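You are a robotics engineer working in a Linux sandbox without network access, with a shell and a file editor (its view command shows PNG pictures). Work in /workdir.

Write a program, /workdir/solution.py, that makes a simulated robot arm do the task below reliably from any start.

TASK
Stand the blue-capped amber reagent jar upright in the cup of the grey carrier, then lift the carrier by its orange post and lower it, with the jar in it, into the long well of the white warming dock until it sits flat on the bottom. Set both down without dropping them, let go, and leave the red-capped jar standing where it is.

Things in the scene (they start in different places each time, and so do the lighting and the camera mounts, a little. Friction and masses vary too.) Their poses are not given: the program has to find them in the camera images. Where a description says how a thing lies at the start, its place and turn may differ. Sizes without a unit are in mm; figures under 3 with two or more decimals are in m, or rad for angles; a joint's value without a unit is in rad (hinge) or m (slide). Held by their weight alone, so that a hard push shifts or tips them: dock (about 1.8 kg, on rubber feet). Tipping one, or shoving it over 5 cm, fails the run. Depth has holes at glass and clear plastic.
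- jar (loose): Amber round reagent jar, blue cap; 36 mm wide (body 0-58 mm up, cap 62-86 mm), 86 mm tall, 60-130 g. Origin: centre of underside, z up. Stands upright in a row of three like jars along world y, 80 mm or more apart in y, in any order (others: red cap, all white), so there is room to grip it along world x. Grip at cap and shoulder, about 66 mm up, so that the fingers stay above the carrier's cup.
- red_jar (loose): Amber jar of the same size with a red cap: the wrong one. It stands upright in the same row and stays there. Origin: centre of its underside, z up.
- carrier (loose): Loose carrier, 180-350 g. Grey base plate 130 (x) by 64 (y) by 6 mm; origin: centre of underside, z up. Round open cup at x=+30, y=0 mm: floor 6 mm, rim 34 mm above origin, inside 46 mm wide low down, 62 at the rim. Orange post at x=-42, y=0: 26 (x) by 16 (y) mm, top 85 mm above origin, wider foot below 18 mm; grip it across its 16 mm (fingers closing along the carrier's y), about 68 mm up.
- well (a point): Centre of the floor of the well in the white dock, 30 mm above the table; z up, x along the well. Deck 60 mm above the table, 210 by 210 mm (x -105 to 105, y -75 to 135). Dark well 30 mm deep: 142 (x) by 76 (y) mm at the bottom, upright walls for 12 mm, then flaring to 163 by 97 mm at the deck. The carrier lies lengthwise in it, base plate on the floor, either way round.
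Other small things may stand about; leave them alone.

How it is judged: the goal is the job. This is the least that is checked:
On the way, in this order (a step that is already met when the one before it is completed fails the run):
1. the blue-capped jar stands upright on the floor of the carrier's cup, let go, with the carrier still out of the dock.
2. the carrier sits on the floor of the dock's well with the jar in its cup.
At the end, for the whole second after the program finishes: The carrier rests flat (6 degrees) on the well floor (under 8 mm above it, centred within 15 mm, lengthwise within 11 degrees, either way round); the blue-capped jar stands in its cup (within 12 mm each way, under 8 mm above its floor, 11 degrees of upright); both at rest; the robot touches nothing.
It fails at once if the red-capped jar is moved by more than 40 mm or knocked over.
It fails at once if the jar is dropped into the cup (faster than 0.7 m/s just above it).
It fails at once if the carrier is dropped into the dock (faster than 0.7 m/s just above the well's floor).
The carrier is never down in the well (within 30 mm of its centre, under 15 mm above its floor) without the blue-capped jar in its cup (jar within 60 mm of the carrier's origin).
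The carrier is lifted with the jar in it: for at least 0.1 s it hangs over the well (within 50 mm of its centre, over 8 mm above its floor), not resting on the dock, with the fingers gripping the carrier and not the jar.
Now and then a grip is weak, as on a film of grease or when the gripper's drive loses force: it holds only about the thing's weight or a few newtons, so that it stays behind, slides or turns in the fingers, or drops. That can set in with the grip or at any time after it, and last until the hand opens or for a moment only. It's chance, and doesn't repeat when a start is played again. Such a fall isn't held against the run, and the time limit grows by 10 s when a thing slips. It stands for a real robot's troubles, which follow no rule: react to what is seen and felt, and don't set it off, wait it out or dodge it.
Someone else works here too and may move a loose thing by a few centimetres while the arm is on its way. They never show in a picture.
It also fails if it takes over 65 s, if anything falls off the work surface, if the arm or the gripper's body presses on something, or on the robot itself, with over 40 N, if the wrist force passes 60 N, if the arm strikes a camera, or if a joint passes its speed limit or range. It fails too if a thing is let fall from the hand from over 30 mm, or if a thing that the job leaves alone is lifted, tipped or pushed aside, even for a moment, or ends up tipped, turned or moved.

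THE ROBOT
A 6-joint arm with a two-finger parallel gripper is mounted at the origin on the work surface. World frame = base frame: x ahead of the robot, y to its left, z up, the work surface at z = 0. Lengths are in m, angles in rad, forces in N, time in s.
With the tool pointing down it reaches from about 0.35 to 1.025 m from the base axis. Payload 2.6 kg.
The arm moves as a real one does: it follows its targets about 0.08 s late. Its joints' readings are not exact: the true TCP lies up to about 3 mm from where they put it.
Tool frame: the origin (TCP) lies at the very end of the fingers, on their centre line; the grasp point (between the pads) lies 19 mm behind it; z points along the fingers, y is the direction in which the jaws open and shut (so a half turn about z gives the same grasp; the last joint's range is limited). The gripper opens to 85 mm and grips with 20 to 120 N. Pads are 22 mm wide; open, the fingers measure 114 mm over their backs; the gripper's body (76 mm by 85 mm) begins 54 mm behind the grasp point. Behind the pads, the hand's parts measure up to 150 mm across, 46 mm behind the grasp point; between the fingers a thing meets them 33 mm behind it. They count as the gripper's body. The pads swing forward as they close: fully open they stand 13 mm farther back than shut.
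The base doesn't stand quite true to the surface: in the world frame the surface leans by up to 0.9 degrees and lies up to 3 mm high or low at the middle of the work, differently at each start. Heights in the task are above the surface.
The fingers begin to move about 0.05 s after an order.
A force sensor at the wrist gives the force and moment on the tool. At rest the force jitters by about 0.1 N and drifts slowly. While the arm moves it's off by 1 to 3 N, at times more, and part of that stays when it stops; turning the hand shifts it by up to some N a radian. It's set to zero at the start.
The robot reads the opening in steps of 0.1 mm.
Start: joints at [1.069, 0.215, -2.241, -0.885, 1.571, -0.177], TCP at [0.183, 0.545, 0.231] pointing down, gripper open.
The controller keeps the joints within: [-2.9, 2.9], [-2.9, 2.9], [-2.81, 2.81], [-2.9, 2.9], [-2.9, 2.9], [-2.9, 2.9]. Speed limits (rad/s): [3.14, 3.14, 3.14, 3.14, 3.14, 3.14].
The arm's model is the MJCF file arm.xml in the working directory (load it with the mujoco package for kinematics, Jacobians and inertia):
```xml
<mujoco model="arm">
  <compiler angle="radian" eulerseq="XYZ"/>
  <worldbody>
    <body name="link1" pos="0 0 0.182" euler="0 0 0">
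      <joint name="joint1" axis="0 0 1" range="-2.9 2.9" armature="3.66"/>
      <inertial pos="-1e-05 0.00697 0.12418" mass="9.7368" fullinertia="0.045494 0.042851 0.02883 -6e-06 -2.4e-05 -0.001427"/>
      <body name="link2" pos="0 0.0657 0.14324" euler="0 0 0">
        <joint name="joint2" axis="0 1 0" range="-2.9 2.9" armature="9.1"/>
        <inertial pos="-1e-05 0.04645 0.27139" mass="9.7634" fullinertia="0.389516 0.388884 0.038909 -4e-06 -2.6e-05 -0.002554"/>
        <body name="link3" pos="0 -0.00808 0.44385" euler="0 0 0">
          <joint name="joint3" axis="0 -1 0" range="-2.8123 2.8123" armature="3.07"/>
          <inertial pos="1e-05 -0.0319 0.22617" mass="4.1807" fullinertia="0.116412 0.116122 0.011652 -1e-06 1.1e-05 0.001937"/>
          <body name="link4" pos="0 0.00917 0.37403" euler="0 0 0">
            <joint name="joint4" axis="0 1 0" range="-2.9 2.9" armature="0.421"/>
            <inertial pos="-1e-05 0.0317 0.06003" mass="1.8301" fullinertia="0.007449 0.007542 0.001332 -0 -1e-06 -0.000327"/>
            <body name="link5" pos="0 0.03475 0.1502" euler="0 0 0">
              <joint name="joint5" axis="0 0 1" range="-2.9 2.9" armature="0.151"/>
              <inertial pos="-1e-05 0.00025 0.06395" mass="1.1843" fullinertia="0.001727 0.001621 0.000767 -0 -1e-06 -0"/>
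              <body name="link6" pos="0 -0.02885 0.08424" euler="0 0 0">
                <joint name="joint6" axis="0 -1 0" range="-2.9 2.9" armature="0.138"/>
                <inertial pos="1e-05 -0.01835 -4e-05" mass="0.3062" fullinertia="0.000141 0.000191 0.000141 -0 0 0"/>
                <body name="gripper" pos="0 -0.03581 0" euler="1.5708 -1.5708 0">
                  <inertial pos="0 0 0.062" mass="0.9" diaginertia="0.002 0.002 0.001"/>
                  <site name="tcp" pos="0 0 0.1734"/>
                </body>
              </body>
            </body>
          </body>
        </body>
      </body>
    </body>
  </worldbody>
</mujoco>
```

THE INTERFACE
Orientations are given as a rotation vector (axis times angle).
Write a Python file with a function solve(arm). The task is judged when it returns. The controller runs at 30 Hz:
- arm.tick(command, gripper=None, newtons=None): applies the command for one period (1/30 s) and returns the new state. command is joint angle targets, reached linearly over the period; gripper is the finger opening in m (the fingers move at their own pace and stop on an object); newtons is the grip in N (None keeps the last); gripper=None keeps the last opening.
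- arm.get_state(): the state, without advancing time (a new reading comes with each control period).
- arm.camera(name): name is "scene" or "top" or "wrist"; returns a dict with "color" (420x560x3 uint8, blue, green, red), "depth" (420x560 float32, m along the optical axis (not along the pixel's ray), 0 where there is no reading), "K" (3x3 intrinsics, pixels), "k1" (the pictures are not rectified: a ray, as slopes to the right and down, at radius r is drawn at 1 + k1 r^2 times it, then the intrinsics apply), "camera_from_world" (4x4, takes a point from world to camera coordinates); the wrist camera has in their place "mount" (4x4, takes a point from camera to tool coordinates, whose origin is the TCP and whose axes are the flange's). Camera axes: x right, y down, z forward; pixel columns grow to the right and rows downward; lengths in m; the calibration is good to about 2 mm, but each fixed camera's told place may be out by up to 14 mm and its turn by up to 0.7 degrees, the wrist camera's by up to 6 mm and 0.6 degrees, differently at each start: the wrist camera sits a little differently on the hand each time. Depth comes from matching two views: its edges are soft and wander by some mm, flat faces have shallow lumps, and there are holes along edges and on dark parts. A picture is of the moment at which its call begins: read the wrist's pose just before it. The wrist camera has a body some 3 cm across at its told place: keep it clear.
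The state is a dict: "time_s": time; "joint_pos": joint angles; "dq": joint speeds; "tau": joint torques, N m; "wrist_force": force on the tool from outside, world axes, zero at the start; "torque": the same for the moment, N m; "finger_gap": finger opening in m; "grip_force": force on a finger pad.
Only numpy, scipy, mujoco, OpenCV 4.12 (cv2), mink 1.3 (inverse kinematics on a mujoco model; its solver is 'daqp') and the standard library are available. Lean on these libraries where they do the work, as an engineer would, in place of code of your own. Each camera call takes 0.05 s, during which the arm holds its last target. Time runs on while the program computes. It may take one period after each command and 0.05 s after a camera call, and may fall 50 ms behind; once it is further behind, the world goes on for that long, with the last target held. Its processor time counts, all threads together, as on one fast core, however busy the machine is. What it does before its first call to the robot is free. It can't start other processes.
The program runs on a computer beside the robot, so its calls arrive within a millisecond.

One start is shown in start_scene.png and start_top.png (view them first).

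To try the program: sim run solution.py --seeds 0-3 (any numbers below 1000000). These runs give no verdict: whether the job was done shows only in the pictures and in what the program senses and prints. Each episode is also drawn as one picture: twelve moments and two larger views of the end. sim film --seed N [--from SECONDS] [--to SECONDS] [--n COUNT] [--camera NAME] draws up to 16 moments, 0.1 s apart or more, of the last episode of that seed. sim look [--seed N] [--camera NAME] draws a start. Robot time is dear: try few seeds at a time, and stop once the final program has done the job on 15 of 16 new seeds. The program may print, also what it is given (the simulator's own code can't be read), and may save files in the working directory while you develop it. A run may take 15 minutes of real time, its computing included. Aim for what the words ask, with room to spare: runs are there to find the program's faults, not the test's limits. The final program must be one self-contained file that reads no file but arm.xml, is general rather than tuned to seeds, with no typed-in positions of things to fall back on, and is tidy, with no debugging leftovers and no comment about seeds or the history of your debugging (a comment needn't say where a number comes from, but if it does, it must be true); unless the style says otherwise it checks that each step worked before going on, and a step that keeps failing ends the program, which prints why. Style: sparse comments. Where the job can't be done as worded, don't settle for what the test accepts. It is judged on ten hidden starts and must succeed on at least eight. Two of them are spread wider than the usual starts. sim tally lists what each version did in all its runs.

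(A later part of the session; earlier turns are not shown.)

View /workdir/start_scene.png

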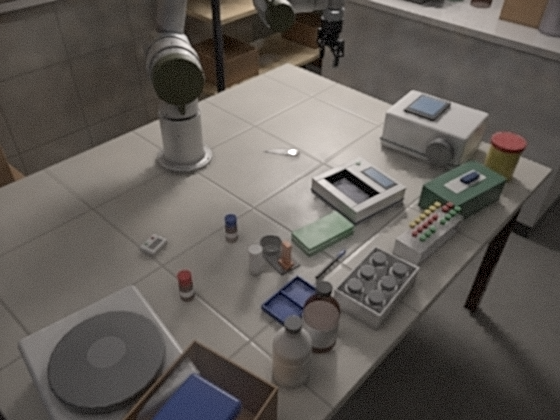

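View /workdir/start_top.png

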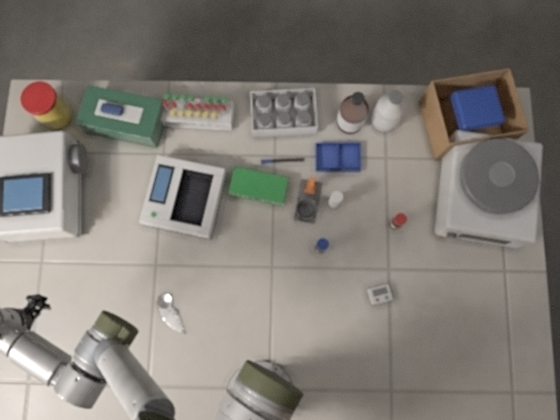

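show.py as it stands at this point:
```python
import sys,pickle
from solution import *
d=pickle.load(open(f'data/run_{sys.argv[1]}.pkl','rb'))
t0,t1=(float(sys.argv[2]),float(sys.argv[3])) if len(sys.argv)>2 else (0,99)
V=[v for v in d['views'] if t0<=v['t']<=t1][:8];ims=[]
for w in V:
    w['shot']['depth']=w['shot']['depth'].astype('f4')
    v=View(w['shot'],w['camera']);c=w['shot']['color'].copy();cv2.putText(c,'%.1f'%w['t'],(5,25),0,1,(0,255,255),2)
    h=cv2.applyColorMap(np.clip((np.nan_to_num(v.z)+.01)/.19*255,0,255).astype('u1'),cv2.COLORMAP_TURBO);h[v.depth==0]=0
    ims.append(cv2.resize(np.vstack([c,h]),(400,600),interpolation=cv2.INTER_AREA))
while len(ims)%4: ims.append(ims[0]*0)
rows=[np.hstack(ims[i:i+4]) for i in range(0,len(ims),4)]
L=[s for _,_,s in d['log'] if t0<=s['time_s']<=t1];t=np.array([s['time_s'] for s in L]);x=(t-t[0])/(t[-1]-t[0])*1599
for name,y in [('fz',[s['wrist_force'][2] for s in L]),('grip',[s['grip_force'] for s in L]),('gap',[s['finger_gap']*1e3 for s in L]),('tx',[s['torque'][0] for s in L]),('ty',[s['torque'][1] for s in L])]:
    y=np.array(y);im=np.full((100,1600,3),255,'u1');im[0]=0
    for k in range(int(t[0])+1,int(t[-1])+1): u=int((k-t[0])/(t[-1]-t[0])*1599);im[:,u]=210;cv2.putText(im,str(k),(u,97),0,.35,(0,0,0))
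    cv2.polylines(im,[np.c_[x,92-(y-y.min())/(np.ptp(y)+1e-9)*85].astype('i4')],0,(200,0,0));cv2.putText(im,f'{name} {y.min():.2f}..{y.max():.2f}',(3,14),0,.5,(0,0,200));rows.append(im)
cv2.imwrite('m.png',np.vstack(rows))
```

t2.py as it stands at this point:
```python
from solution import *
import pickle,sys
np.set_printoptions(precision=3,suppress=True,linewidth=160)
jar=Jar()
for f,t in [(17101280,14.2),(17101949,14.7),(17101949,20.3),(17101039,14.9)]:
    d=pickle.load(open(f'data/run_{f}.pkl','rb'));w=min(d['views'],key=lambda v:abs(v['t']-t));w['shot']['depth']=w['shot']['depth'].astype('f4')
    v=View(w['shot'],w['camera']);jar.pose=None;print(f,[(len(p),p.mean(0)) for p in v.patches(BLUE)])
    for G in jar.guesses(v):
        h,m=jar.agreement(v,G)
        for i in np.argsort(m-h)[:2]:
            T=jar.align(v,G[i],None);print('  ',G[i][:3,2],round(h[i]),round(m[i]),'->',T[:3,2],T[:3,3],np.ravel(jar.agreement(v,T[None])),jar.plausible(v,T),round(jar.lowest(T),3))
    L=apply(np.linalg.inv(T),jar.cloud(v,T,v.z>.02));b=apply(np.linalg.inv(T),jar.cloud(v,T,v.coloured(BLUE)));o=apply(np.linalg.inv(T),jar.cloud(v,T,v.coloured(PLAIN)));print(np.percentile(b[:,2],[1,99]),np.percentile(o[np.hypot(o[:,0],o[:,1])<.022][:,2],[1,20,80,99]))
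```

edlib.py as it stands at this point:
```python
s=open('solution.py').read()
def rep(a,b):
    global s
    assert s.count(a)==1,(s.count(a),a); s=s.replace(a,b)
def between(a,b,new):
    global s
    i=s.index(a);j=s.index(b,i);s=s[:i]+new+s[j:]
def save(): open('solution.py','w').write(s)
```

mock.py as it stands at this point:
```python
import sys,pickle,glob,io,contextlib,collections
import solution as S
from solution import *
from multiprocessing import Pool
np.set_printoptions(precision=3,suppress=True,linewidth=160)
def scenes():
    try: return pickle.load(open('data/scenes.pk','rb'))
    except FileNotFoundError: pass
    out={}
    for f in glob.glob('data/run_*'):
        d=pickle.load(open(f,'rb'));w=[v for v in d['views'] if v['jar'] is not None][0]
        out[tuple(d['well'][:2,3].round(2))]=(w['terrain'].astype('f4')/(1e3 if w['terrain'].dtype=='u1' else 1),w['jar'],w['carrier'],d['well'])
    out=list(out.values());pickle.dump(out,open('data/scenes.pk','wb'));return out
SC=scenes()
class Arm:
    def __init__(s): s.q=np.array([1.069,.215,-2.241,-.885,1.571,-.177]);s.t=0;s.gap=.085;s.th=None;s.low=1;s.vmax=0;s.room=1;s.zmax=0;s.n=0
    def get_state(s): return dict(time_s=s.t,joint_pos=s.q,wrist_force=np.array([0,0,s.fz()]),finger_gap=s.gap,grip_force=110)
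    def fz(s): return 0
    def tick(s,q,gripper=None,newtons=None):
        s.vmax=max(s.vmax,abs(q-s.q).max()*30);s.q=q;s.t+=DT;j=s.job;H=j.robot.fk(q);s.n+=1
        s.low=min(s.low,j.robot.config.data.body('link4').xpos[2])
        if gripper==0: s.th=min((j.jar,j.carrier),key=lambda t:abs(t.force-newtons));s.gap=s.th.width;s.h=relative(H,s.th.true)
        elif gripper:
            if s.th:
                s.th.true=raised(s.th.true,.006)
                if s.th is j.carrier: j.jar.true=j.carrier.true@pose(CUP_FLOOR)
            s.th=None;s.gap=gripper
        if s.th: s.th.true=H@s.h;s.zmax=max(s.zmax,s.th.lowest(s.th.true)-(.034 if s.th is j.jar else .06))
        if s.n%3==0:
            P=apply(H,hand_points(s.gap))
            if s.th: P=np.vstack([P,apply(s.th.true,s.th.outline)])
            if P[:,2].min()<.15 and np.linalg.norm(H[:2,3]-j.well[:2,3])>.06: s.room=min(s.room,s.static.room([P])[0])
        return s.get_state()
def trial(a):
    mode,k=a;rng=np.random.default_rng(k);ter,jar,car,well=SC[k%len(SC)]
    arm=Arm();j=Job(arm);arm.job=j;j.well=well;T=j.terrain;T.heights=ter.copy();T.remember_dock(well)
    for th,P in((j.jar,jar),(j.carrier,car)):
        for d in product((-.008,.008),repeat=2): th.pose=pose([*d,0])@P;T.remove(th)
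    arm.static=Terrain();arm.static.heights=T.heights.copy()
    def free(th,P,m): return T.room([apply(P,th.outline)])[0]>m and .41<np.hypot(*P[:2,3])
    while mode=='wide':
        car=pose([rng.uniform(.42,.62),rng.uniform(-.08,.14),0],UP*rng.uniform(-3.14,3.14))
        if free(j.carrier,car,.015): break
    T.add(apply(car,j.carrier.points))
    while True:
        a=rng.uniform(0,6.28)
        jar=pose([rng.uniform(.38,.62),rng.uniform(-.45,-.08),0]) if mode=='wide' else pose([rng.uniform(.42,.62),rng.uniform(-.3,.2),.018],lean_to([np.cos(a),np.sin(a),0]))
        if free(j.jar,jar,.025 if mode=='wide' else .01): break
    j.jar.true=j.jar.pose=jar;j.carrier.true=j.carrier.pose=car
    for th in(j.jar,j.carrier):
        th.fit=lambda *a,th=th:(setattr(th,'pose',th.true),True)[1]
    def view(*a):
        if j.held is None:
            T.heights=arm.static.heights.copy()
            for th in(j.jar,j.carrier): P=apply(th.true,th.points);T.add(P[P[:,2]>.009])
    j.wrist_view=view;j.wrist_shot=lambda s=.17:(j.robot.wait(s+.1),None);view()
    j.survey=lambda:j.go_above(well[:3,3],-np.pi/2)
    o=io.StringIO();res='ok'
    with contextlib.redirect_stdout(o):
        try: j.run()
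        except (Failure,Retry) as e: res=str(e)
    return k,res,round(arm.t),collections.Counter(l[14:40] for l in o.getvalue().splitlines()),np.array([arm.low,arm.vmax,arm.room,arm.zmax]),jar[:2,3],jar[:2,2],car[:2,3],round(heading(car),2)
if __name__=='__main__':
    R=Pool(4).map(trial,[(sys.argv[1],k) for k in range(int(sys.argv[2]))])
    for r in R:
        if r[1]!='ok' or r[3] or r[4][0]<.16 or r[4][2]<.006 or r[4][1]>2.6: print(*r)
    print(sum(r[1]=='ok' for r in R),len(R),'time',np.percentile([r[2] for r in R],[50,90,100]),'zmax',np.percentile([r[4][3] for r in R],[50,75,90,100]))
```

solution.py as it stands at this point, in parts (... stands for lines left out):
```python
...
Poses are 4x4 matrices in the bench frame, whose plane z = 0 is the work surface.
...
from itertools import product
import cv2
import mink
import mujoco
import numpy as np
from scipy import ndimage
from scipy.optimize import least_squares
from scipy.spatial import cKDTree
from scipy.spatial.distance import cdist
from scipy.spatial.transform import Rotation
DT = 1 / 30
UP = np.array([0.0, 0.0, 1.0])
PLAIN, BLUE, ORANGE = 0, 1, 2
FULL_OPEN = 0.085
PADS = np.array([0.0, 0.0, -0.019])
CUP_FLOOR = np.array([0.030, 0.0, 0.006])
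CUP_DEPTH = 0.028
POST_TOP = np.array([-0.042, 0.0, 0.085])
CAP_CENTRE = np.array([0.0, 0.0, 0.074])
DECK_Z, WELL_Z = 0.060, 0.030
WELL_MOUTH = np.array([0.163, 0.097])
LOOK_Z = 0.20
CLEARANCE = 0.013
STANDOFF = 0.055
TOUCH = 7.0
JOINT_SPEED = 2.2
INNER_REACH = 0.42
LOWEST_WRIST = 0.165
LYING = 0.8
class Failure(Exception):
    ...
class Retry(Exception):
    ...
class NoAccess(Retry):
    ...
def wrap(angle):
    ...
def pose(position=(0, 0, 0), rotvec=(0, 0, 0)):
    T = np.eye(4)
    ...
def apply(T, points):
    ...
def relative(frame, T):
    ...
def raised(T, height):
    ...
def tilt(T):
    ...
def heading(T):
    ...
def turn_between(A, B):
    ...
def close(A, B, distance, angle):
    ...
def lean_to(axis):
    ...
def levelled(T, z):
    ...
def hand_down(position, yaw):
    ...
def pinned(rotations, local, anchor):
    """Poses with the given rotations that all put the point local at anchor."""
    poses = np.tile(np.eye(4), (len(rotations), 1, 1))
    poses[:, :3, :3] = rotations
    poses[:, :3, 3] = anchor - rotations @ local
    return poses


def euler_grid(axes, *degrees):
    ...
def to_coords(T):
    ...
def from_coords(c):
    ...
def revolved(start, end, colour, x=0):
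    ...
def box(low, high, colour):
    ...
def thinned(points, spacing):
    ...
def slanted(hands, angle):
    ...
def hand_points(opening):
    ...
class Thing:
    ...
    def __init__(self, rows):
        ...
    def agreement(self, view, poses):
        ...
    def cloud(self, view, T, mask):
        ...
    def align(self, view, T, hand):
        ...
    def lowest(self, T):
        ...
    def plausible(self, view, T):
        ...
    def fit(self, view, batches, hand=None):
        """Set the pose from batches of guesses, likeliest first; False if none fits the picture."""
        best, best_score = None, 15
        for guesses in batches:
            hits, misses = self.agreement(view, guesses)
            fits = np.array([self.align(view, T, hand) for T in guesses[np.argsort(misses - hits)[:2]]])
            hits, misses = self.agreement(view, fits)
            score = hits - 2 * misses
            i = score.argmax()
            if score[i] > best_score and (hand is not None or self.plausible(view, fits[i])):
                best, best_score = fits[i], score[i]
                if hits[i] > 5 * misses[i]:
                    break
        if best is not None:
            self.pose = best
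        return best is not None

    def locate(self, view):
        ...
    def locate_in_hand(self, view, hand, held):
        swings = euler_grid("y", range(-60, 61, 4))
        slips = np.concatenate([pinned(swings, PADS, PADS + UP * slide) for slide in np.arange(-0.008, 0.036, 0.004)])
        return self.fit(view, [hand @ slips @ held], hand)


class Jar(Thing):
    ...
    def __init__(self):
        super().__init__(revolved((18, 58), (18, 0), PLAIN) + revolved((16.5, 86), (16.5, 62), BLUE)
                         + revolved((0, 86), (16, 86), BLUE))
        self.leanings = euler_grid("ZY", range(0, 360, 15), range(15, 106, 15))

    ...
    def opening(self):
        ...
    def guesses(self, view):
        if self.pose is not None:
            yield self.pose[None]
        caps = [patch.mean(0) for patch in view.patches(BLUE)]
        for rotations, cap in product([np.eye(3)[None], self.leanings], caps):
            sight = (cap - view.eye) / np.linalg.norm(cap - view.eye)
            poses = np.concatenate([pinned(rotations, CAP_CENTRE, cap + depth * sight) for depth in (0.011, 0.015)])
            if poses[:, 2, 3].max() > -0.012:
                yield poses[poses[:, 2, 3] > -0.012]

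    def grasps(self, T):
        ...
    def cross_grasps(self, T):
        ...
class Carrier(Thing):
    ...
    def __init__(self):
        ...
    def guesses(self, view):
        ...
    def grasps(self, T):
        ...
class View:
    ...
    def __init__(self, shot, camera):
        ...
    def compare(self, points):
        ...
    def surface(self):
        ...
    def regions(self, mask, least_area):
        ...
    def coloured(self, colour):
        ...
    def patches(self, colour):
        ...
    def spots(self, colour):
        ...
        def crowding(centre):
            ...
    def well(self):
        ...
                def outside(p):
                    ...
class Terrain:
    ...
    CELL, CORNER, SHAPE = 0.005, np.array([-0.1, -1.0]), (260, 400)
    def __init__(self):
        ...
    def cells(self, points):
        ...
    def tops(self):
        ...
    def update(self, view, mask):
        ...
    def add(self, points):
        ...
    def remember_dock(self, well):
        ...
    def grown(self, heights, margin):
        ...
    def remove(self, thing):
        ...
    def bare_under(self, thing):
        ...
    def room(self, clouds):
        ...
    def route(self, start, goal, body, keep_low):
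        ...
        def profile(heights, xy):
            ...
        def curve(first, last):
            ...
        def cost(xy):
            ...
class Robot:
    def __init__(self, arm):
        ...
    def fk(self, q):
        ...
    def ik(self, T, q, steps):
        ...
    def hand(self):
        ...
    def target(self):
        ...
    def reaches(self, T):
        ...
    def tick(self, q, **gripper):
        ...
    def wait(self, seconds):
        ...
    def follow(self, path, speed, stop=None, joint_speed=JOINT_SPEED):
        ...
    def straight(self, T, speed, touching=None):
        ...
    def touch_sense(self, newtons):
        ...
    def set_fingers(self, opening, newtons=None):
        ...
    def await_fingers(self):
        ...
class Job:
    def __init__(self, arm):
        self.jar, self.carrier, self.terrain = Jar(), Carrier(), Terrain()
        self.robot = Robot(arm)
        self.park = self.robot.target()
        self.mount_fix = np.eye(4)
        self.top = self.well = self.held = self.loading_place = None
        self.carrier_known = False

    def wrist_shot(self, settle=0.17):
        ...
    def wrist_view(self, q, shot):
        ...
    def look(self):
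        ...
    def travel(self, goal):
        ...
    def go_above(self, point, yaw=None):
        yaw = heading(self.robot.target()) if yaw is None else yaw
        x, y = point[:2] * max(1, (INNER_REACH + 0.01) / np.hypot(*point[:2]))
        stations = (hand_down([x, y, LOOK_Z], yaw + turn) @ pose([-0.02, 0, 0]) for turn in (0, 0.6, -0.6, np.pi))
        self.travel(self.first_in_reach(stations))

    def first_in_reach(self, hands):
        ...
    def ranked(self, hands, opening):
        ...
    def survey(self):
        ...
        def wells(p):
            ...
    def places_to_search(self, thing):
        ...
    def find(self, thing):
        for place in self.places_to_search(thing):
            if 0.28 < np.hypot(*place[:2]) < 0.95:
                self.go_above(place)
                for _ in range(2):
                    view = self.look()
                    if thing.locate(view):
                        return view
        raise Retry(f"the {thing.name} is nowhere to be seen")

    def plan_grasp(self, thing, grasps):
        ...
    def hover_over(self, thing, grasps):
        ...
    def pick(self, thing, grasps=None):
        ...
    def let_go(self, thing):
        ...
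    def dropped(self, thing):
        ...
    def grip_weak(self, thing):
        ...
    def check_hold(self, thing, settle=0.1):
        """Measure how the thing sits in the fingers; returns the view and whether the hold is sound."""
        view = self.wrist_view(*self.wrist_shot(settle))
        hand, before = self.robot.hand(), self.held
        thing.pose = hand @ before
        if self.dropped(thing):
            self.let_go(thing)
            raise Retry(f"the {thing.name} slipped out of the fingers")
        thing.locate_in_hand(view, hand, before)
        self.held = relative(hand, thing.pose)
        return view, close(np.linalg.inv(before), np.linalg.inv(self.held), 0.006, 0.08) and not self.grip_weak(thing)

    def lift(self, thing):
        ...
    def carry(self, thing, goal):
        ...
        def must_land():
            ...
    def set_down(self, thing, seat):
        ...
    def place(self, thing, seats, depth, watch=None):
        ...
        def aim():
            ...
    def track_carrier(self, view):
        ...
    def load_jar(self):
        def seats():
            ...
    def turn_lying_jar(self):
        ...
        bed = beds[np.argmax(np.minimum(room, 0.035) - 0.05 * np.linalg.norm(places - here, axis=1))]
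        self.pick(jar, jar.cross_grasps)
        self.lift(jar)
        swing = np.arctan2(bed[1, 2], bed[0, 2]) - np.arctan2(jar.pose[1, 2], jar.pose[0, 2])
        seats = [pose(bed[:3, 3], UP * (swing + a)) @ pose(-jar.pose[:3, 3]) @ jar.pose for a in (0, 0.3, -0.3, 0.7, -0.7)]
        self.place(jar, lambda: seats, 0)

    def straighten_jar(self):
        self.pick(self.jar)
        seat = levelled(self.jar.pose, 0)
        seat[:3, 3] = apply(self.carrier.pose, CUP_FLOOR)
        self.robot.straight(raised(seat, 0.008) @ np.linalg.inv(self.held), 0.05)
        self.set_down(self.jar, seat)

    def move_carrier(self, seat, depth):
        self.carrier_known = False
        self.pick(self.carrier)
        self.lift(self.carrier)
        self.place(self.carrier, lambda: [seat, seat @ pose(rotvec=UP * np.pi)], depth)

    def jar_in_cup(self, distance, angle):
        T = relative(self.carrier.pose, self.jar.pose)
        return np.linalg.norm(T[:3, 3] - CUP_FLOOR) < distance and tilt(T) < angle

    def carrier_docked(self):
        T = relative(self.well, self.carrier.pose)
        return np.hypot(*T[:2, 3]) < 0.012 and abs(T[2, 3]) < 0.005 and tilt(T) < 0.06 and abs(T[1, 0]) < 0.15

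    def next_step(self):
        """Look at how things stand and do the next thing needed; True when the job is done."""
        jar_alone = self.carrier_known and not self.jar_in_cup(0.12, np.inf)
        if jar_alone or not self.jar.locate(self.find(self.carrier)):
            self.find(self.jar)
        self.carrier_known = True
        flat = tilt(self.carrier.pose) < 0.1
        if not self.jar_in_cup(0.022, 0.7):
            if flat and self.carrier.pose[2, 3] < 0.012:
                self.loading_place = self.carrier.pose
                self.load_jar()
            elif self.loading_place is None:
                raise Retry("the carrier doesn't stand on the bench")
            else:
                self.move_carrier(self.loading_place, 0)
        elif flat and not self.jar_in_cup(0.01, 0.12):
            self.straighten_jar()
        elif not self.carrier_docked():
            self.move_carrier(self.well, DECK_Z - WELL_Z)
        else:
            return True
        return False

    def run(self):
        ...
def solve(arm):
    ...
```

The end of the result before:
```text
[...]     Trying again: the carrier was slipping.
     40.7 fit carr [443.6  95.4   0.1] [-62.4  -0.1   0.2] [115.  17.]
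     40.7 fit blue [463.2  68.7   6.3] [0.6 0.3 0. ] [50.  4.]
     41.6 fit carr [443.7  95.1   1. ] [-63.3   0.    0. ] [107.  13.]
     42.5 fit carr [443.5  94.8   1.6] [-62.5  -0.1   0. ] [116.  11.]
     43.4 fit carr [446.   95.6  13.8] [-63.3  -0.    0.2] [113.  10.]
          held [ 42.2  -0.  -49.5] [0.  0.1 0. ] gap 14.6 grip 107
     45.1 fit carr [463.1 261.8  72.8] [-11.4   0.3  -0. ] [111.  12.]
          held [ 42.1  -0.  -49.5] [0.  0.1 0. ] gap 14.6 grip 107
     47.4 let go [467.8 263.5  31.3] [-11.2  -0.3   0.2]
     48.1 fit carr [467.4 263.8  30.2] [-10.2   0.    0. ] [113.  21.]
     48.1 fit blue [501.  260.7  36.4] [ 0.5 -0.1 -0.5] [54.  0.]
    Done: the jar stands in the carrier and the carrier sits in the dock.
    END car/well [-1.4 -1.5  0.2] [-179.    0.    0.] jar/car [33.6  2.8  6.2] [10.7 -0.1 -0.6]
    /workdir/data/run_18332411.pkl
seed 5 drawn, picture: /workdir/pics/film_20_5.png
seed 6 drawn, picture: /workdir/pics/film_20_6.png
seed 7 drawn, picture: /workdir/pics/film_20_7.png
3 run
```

```bash
cd /workdir; mk(){ cat solution.py harness.py > dev_s$1.py; cat >> dev_s$1.py <<E

def _hook(P, what="$2", dist=$3, ticks=$4, gap=$5):
    st = dict(n=None)
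    def h(k):
        j = P.job; th = getattr(j, what)
        if st['n'] is None and j.held is not None and abs(j.robot.state['finger_gap'] - th.width) < .004:
            p = (j.robot.hand() @ j.held)[:3, 3]
            g = j.well[:3, 3] if what == 'carrier' else apply(j.carrier.pose, CUP_FLOOR)
            if np.linalg.norm((p - g)[:2]) < dist: st['n'] = 0; print('STAGED loss', j.robot.state['time_s'])
        if st['n'] is not None and st['n'] <= ticks:
            st['n'] += 1
            if k: st['n'] = 999; return k
            return dict(gripper=gap if st['n'] <= ticks else 0)
        return k
    return h
E
}
mk 8 carrier .085 7 .022; mk 9 carrier .055 4 .018; mk 10 jar .03 7 .042; mk 11 carrier .115 4 .018
for s in 8 9 10 11; do sim run dev_s$s.py --seeds $s | awk '/^seed/{p=1} /printed/{p=0} /STAGED/{p=1} p||/Trying|Gave/'; done
```

```text
seed 8: ran (24.0 s, 0.42 s of it while the program computed)
  peaks (forces smoothed over 0.04 s; joint_speed as a share of its limit): {'wrist_N': 10.91, 'joint_speed': 0.7}; upsets: ['jar was moved 16 mm at 5.8 s']
    STAGED loss 19.3
     20.2 fit carr [432.7 267.4  52.1] [-164.    3.    0.] [78. 29.]
          held [-37.9  -0.  -72.3] [-180.     3.1   -0.2] gap 13.0 grip 107
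     21.9 let go [429.3 267.1  32.2] [-163.9   -0.1    0. ]
     22.6 fit carr [430.3 265.3  30.1] [-162.3   -0.    -0. ] [105.  13.]
     22.6 fit blue [402.6 257.1  35.9] [ 0.9 -0.1 -0.2] [54.  0.]
    Done: the jar stands in the carrier and the carrier sits in the dock.
    END car/well [ 0.2 -2.2  0.1] [-178.3   -0.    -0. ] jar/car [28.9 -0.6  5.8] [163.1  -0.1  -0.2]
    /workdir/data/run_18377376.pkl
seed 8 drawn, picture: /workdir/pics/film_21_8.png
1 run
seed 9: ran (65.41 s, 1.86 s of it while the program computed)
  peaks (forces smoothed over 0.04 s; joint_speed as a share of its limit): {'wrist_N': 16.84, 'joint_speed': 0.7}; upsets: ['jar was moved 22 mm at 7.3 s']
    STAGED loss 22.875
     23.6 fit carr False False
          held [-42.7   0.  -48.2] [-180.     0.    -0.1] gap 13.1 grip 106
     25.3 let go [506.8 327.4  53.8] [-168.8    0.3   -0.2]
     26.0 fit carr [505.1 327.7  30.1] [-164.1    0.1    0.1] [116.  15.]
     26.0 fit blue False False
     27.6 fit blue False False
     27.8 fit blue False False
     31.3 fit blue [489.9 306.5  49.2] [140.3  53.8   0.4] [132.   7.]
     32.5 fit carr [504.5 326.8  30.3] [-165.9    0.    -0.2] [97. 16.]
     33.4 fit carr [504.5 326.8  30.4] [-166.3    0.1   -0.1] [92. 14.]
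     34.3 fit carr [503.9 326.4  43.3] [-165.9    0.2   -0.2] [83.  9.]
          held [-42.2  -0.  -49. ] [180.    0.2  -0.2] gap 14.6 grip 107
     37.4 fit carr [577.1  27.6   9.7] [-168.9    7.8    0. ] [97. 19.]
          held [-33.5  -0.  -57. ] [180.    7.2  -0.2] gap 14.4 grip 112
     40.1 let go [581.5  23.1   0.4] [-168.9    1.6    0.2]
    Trying again: the carrier was slipping.
     41.0 fit carr [580.1  23.1   0.9] [-169.5   -0.    -0.2] [117.  11.]
     41.0 fit blue False False
     42.4 fit blue False False
     42.6 fit blue False False
     46.1 fit blue [564.2   3.   19.8] [133.8  54.   -1.9] [119.  22.]
     47.4 fit blue [563.    0.4  21.4] [131.3  53.9  -5.2] [47.  7.]
     48.3 fit blue [561.6   1.4  18.9] [133.5  54.6  -3.5] [47.  3.]
     49.2 fit blue [564.3  -0.1  32. ] [131.1  54.4  -5.4] [54.  0.]
          held [-24.8  -0.  -44.1] [-4.2 27.3 -1.9] gap 34.2 grip 60
     50.4 fit blue [556.4   1.4  33.6] [ 72.9  18.1 -20.6] [53.  1.]
          held [-24.6  -0.  -44.2] [-4.2 27.4 -1.9] gap 34.2 grip 60
     51.4 fit blue [548.4  18.4  47.3] [45.1  0.1  0.1] [52.  2.]
          held [-24.8  -0.  -44. ] [-4.2 27.3 -1.9] gap 34.2 grip 60
     51.4 fit carr [579.1  21.    1.7] [-167.2    0.1    0. ] [82.  5.]
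     53.7 let go [551.5  14.8   7.9] [45.  -0.3 -0.2]
     54.8 fit carr [579.8  21.9   0.8] [-168.3    0.    -0.1] [98. 16.]
     54.8 fit blue [550.9  16.7   6.6] [45.   0.2  0.6] [51.  3.]
     55.8 fit carr [579.3  21.4   1.1] [-167.8    0.    -0.2] [90. 15.]
     56.7 fit carr [579.3  21.2   1.1] [-167.8    0.2   -0.1] [88. 12.]
     57.6 fit carr [580.5  21.4  15.7] [-167.8    0.5   -0.1] [86. 10.]
          held [-42.2   0.  -48.8] [180.    0.3  -0.2] gap 14.6 grip 107
     59.2 fit carr [538.1 186.3  24.6] [-168.3    0.2    0. ] [86. 14.]
          held [-42.2  -0.  -48.8] [180.    0.3  -0.2] gap 14.6 grip 107
     60.8 fit carr [502.4 325.   71.6] [-168.8   -0.3    0.1] [85. 15.]
          held [-42.2  -0.  -48.8] [180.    0.3  -0.2] gap 14.6 grip 107
     63.1 let go [505.7 326.3  30.3] [-168.8    0.3   -0.1]
     63.9 fit carr [505.4 326.6  30.2] [-169.   -0.   -0.] [99. 15.]
     63.9 fit blue [478.8 321.8  35.9] [-0.4  0.3  0.8] [54.  0.]
    Done: the jar stands in the carrier and the carrier sits in the dock.
    END car/well [1.5 0.8 0.2] [179.8  -0.   -0. ] jar/car [27.1 -0.4  5.7] [168.6   0.3   0.8]
    /workdir/data/run_18464858.pkl
seed 9 drawn, picture: /workdir/pics/film_22_9.png
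1 run
seed 10: ran (25.04 s, 0.42 s of it while the program computed)
  peaks (forces smoothed over 0.04 s; joint_speed as a share of its limit): {'wrist_N': 10.84, 'joint_speed': 0.7}
    STAGED loss 12.8083
     14.5 let go [573.4  18.6  49.4] [45.  -0.2 -0.3]
    Trying again: the blue-capped jar slipped out of the fingers.
     15.1 fit carr [543.7  30.    0.4] [-20.4  -0.    0. ] [112.  19.]
     15.1 fit blue [575.9  17.9   6.5] [ 0.3 -0.4  0.1] [50.  2.]
     16.1 fit carr [543.4  29.9   0.9] [-22.1  -0.   -0. ] [116.  18.]
     16.9 fit carr [543.4  29.6   1.3] [-21.8  -0.1  -0.1] [120.  12.]
     17.8 fit carr [545.5  29.4  14.9] [-22.2  -0.2   0.1] [123.   6.]
          held [ 41.8   0.  -49.2] [ 0.   0.1 -0. ] gap 14.8 grip 107
     19.0 fit carr [542.8 136.6  13.2] [-17.5   0.1  -0.1] [123.   5.]
          held [ 41.9  -0.  -49.2] [ 0.  0. -0.] gap 14.8 grip 107
     20.7 fit carr [542.9 288.7  71.4] [-11.1   0.3  -0.2] [123.   5.]
          held [ 41.8  -0.  -49.2] [ 0.   0.1 -0. ] gap 14.8 grip 107
     23.0 let go [546.1 290.2  30.7] [-11.   -0.3   0.2]
     23.6 fit carr [545.7 290.9  30. ] [-10.5   0.2   0.1] [124.  14.]
     23.6 fit blue [581.2 288.9  36. ] [-0.3 -0.4  0.5] [53.  1.]
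    Done: the jar stands in the carrier and the carrier sits in the dock.
    END car/well [-0.9 -1.6  0. ] [-179.5    0.2    0.1] jar/car [35.3  4.5  6. ] [10.2 -0.6  0.4]
    /workdir/data/run_18496720.pkl
seed 10 drawn, picture: /workdir/pics/film_23_10.png
1 run
seed 11: ran (28.43 s, 0.63 s of it while the program computed)
  peaks (forces smoothed over 0.04 s; joint_speed as a share of its limit): {'wrist_N': 21.16, 'joint_speed': 0.7}
    Trying again: the blue-capped jar was slipping.
    STAGED loss 23.6333
     24.5 fit carr [497.7 239.3  52.3] [19.1  0.3  0.1] [119.   8.]
          held [ 42.1   0.  -71.7] [0.  0.6 0. ] gap 13.1 grip 111
     26.5 let go [499.6 239.8  31.5] [19.2 -0.4 -0. ]
     27.0 fit carr [499.1 240.6  30.4] [19.7  0.  -0. ] [107.  19.]
     27.0 fit blue [530.8 252.4  36.8] [-0.3 -0.4  0.2] [54.  0.]
    Done: the jar stands in the carrier and the carrier sits in the dock.
    END car/well [2.3 1.3 0.4] [ 0.6  0.  -0. ] jar/car [33.8  0.4  6.4] [-20.   -0.4   0.2]
    /workdir/data/run_18543151.pkl
seed 11 drawn, picture: /workdir/pics/film_24_11.png
1 run
```

```bash
cd /workdir; python show.py 18464858 21 42
```

View /workdir/m.png

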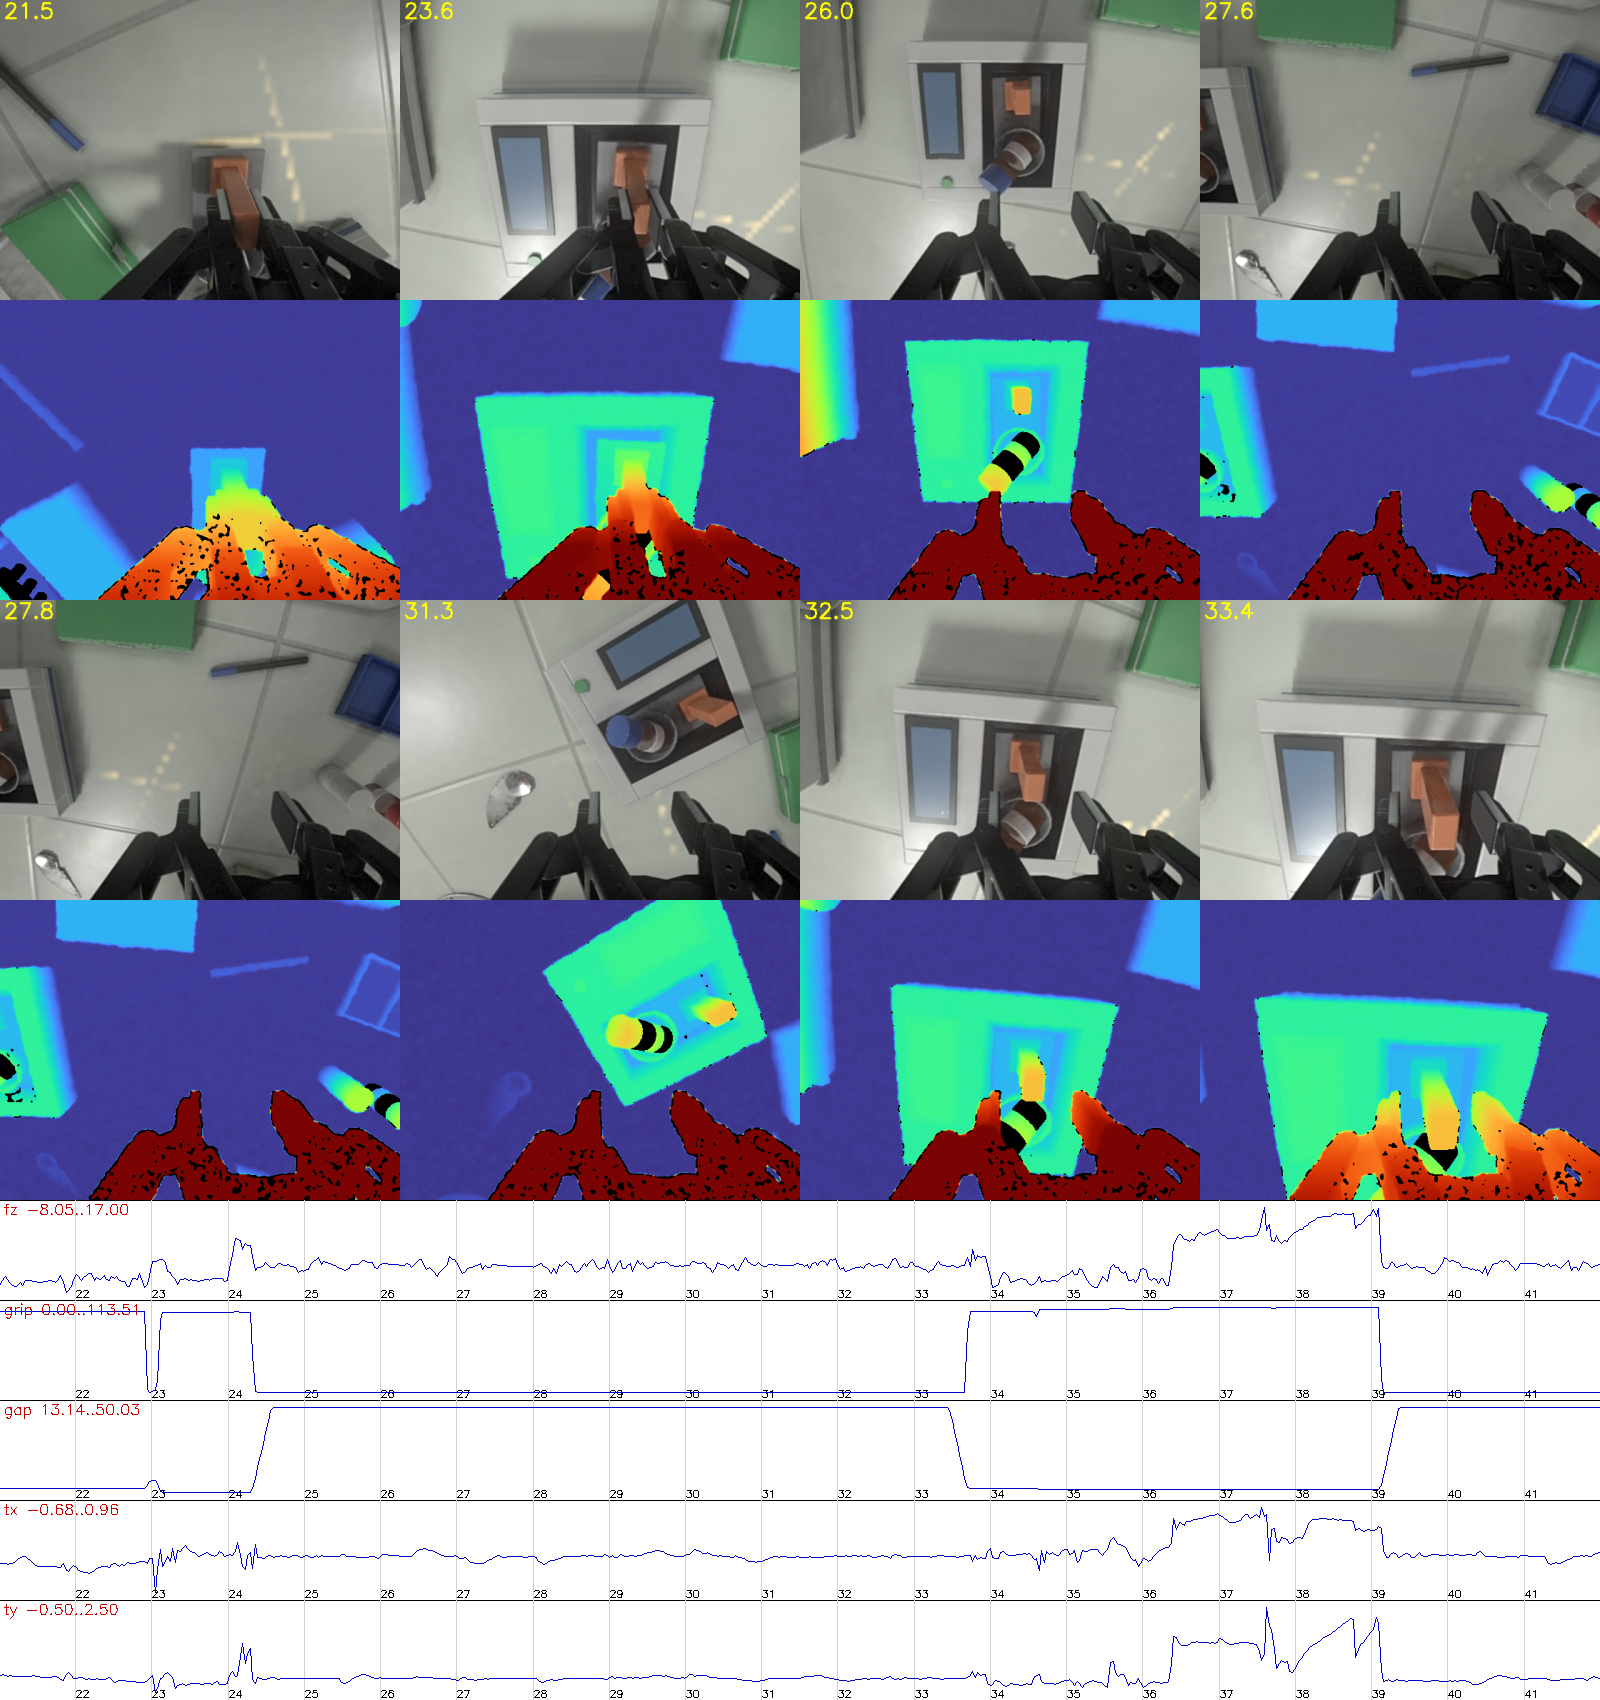

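```bash
cd /workdir; sed -i 's/for f,t in .*:$/for f,t in [(18464858,26.0),(18464858,41.0)]:/' t2.py; python t2.py
```

```text
18464858 [(2225, array([0.523, 0.428, 0.064], dtype=float32)), (709, array([0.452, 0.343, 0.105], dtype=float32))]
   [0. 0. 1.] 24 34 -> [-0.114  0.024  0.993] [0.454 0.344 0.02 ] [29.98 64.02] True 0.018
   [0. 0. 1.] 23 38 -> [-0.151  0.005  0.989] [0.456 0.345 0.021] [37.461 71.539] True 0.018
   [1. 0. 0.] 128 58 -> [ 0.999 -0.003  0.036] [0.453 0.432 0.046] [119.461  56.539] False 0.028
   [0.866 0.5   0.   ] 131 63 -> [0.868 0.494 0.046] [0.46  0.395 0.045] [124.231  59.769] False 0.027
   [0.707 0.    0.707] 27 17 -> [ 0.677 -0.054  0.734] [0.4   0.348 0.038] [24.127 15.873] True 0.026
   [0.5   0.    0.866] 28 19 -> [ 0.547 -0.209  0.811] [0.41  0.358 0.033] [28.021 11.979] True 0.023
[0.055 0.087] [0.018 0.022 0.08  0.087]
18464858 [(504, array([0.527, 0.04 , 0.077], dtype=float32))]
   [0. 0. 1.] 20 34 -> [ 0.246 -0.326  0.913] [0.502 0.069 0.   ] [31.737 41.263] True -0.007
   [0. 0. 1.] 16 39 -> [ 0.352 -0.332  0.875] [0.495 0.069 0.003] [29.028 27.972] True -0.006
   [ 0.483 -0.129  0.866] 25 22 -> [ 0.501 -0.294  0.814] [0.487 0.063 0.005] [25.293 20.707] True -0.006
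   [ 0.224 -0.129  0.966] 24 25 -> [ 0.407 -0.358  0.84 ] [0.493 0.069 0.004] [30.197 34.803] True -0.006
[0.082 0.088] [0.067 0.076 0.083 0.087]
```

```bash
cd /workdir; cat > t4.py <<'E'
from solution import *
import pickle,sys
np.set_printoptions(precision=3,suppress=True,linewidth=160)
jar=Jar();d=pickle.load(open(f'data/run_18464858.pkl','rb'))
for t,t2 in [(26,32.5),(41,47.4)]:
    w=min(d['views'],key=lambda v:abs(v['t']-t));w['shot']['depth']=w['shot']['depth'].astype('f4');T=min(d['views'],key=lambda v:abs(v['t']-t2))['jar']
    v=View(w['shot'],w['camera']);T=jar.align(v,T,None);print(T[:3,2],apply(T,CAP_CENTRE),jar.agreement(v,T[None]),jar.plausible(v,T))
    for G in jar.guesses(v):
        h,m=jar.agreement(v,G);i=np.linalg.norm(G[:,:3,3]-T[:3,3],axis=1).argmin();print('  ',G[i][:3,2],apply(G[i],CAP_CENTRE),h[i],m[i])
E
python t4.py
```

```text
[-0.609  0.52   0.598] [0.445 0.346 0.093] (array([79.359]), array([17.641])) True
   [0. 0. 1.] [0.448 0.342 0.095] 23.130967345292895 37.869032654707105
   [0.259 0.966 0.   ] [0.522 0.43  0.053] 52.78373036332245 148.21626963667757
   [-0.5    0.5    0.707] [0.448 0.342 0.095] 48.35454955754522 78.64545044245477
[-0.574  0.558  0.599] [0.522 0.045 0.063] (array([71.529]), array([26.471])) True
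   [0. 0. 1.] [0.523 0.039 0.067] 20.2010752646557 33.7989247353443
   [-0.5    0.5    0.707] [0.523 0.039 0.067] 41.6814790036128 99.3185209963872
```

```bash
cd /workdir; export OMP_NUM_THREADS=1; cat > ed6.py <<'E'
from edlib import *
between("        caps = [patch.mean(0)","            if poses[:, 2, 3].max()",'''        cap = self.colours == BLUE
        centres = [patch.mean(0) for patch in view.patches(BLUE)]
        for rotations, centre in product([np.eye(3)[None], self.leanings], centres):
            exposure = np.maximum((view.eye - centre) @ rotations @ self.normals[cap].T, 1e-9)
            poses = pinned(rotations, exposure @ self.points[cap] / exposure.sum(1, keepdims=True), centre)
''')
rep("anchor - rotations @ local","anchor - (rotations @ local[..., None])[..., 0]")
rep("CAP_CENTRE = np.array([0.0, 0.0, 0.074])\n","")
rep('euler_grid("ZY", range(0, 360, 15), range(15, 106, 15))','euler_grid("ZY", range(0, 360, 10), range(10, 111, 10))')
rep("np.argsort(misses - hits)[:2]","np.argsort(misses - 2 * hits)[:2]")
rep("""        thing.locate_in_hand(view, hand, before)
        self.held = relative(hand, thing.pose)
        return view, close(np.linalg.inv(before), np.linalg.inv(self.held), 0.006, 0.08) and not self.grip_weak(thing)
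""","""        seen = thing.locate_in_hand(view, hand, before)
        self.held = relative(hand, thing.pose)
        unmoved = close(np.linalg.inv(before), np.linalg.inv(self.held), 0.006, 0.08)
        return view, seen and unmoved and not self.grip_weak(thing)
""")
rep("""        return self.fit(view, [hand @ slips @ held], hand)
""","""        batches = [hand @ slips @ held]
        return self.fit(view, batches, hand) or self.fit(view, batches)
""")
rep("""                self.go_above(place)
                for _ in range(2):
                    view""","""                yaw = heading(self.robot.target())
                for turn in (0, -1.2 * np.sign(yaw)):
                    self.go_above(place, yaw + turn)
                    view""")
between("    def straighten_jar","    def move_carrier",'''    def straighten_jar(self):
        """Stand up a jar that leans in the cup, without taking it out."""
        jar, robot = self.jar, self.robot
        self.pick(jar)
        seat = levelled(jar.pose, 0)
        seat[:3, 3] = apply(self.carrier.pose, CUP_FLOOR)
        hands = [seat @ pose(rotvec=UP * turn) @ np.linalg.inv(self.held) for turn in np.linspace(-1.5, 1.5, 11)]
        try:
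            goal = self.first_in_reach(self.ranked(hands, jar.opening))
            robot.straight(raised(robot.target(), 0.004), 0.05)
            robot.straight(raised(goal, 0.018), 0.05)
            self.set_down(jar, goal @ self.held)
        except Retry:
            self.let_go(jar)
            raise

''')
rep("""        if jar_alone or not self.jar.locate(self.find(self.carrier)):
            self.find(self.jar)
        self.carrier_known = True
        flat = tilt(self.carrier.pose) < 0.1
        if not self.jar_in_cup(0.022, 0.7):
""","""        if not jar_alone:
            view = self.find(self.carrier)
            if self.loaded:
                self.jar.pose = self.carrier.pose @ pose(CUP_FLOOR)
        if jar_alone or not self.jar.locate(view):
            self.find(self.jar)
        self.carrier_known, self.loaded = True, self.jar_in_cup(0.026, 1.15)

    def next_step(self):
        \"\"\"Do the next thing needed; True when the job is done.\"\"\"
        self.take_stock()
        flat = tilt(self.carrier.pose) < 0.1
        if not self.loaded:
""")
rep('''    def next_step(self):
        """Look at how things stand and do the next thing needed; True when the job is done."""
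''','''    def take_stock(self):
''')
rep("""self.loading_place = None
        self.carrier_known = False
""","""self.loading_place = None
        self.carrier_known = self.loaded = False
""")
save()
E
python ed6.py; cat > t5.py <<'E'
# blind re-detection over all recorded empty-hand views
from solution import *
import pickle,glob,time
from multiprocessing import Pool
def f(n):
    jar,car=Jar(),Carrier();V=pickle.load(open(n,'rb'))['views'];out=[];c=0
    for w,nx in zip(V,V[1:]):
        if w['held'] is not None: continue
        w['shot']['depth']=w['shot']['depth'].astype('f4');v=View(w['shot'],w['camera'])
        for th,k in((jar,'jar'),(car,'carrier')):
            th.pose=None;ok=th.locate(v);T=nx[k]
            if T is None: continue
            h,m=th.agreement(v,T[None]);vis=h[0]-2*m[0]>25;c+=vis
            if (vis and not ok) or (ok and np.linalg.norm(th.pose[:3,3]-T[:3,3])>.006): out.append((n[9:17],round(w['t'],1),k,ok and th.pose[:3,3].round(3).tolist(),T[:3,3].round(3).tolist()))
    return out,c
if __name__=='__main__':
    R=Pool(4).map(f,sorted(glob.glob('data/run_*')))
    for o,c in R:
        for x in o: print(x)
    print(sum(c for o,c in R))
E
python t5.py
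```

```text
('15722635', 6.7, 'carrier', False, [0.576, -0.011, 0.001])
('16863928', 7.4, 'jar', [0.578, -0.146, 0.001], [0.572, -0.145, 0.001])
('16865178', 6.7, 'carrier', False, [0.499, -0.013, 0.001])
('16870179', 15.8, 'carrier', False, [0.527, 0.023, 0.001])
('16870179', 16.7, 'carrier', False, [0.527, 0.023, 0.001])
('16881406', 7.6, 'carrier', False, [0.456, 0.022, 0.001])
('16881406', 14.9, 'carrier', False, [0.456, 0.022, 0.001])
('17101280', 14.2, 'jar', [0.44, -0.398, 0.019], [0.468, -0.41, 0.018])
('17101280', 14.4, 'jar', [0.44, -0.398, 0.019], [0.468, -0.41, 0.018])
('17101280', 17.5, 'jar', [0.44, -0.398, 0.019], [0.468, -0.41, 0.018])
('17101280', 17.8, 'jar', [0.44, -0.398, 0.019], [0.468, -0.41, 0.018])
('17101280', 20.9, 'jar', [0.44, -0.398, 0.019], [0.468, -0.41, 0.018])
('17101280', 21.1, 'jar', [0.44, -0.398, 0.019], [0.468, -0.41, 0.018])
('17101280', 24.3, 'jar', [0.44, -0.398, 0.019], [0.468, -0.41, 0.018])
('17101280', 24.5, 'jar', [0.44, -0.398, 0.019], [0.468, -0.41, 0.018])
('17101280', 27.7, 'jar', [0.441, -0.398, 0.019], [0.468, -0.41, 0.018])
('17101949', 22.7, 'carrier', False, [0.54, 0.036, 0.0])
('17101949', 22.9, 'carrier', False, [0.54, 0.036, 0.0])
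('17635952', 13.0, 'jar', [0.492, 0.288, 0.035], [0.538, -0.431, 0.019])
('17650142', 16.3, 'jar', [0.436, -0.403, 0.02], [0.443, -0.396, 0.02])
('17650142', 22.8, 'jar', [0.544, -0.293, 0.022], [0.442, -0.405, 0.02])
('17650142', 27.9, 'carrier', False, [0.478, -0.023, 0.001])
('17650142', 29.8, 'jar', False, [0.489, -0.276, 0.02])
('17650142', 33.5, 'carrier', False, [0.478, -0.023, 0.001])
('17650142', 35.5, 'jar', False, [0.492, -0.278, 0.02])
('17650142', 39.1, 'carrier', False, [0.478, -0.023, 0.001])
('17650142', 44.7, 'carrier', False, [0.478, -0.023, 0.001])
('17650142', 46.7, 'jar', False, [0.498, -0.283, 0.02])
('17655720', 22.2, 'jar', [0.482, -0.402, 0.021], [0.482, -0.395, 0.021])
('17655720', 25.6, 'jar', [0.483, -0.401, 0.019], [0.483, -0.395, 0.019])
('17655720', 27.6, 'jar', [0.482, -0.403, 0.021], [0.482, -0.395, 0.021])
('18316219', 16.8, 'jar', [0.54, -0.289, 0.022], [0.438, -0.401, 0.02])
('18322738', 14.6, 'jar', [0.482, -0.4, 0.019], [0.482, -0.393, 0.019])
('18322738', 15.8, 'jar', [0.481, -0.401, 0.02], [0.481, -0.393, 0.02])
('18322738', 16.6, 'jar', [0.481, -0.401, 0.021], [0.481, -0.393, 0.021])
('18322738', 21.7, 'carrier', False, [0.541, 0.036, 0.001])
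('18322738', 22.9, 'jar', False, [0.421, -0.325, 0.018])
('18332411', 17.4, 'jar', [0.55, -0.43, 0.02], [0.544, -0.431, 0.02])
('18332411', 23.2, 'jar', [0.565, -0.315, 0.018], [0.567, -0.321, 0.019])
('18377376', 6.8, 'carrier', False, [0.473, 0.02, 0.001])
('18464858', 27.6, 'carrier', False, [0.505, 0.328, 0.03])
('18464858', 27.8, 'carrier', False, [0.505, 0.328, 0.03])
('18464858', 32.5, 'jar', False, [0.49, 0.306, 0.049])
('18464858', 33.4, 'carrier', False, [0.504, 0.327, 0.03])
('18464858', 42.4, 'carrier', False, [0.58, 0.023, 0.001])
('18464858', 42.6, 'carrier', False, [0.58, 0.023, 0.001])
('18464858', 47.4, 'carrier', False, [0.58, 0.023, 0.001])
('18464858', 48.3, 'carrier', False, [0.58, 0.023, 0.001])
('18543151', 6.3, 'carrier', False, [0.513, 0.0, 0.001])
('18543151', 12.3, 'carrier', False, [0.513, 0.0, 0.001])
('18543151', 13.2, 'carrier', False, [0.513, 0.0, 0.001])
282
```

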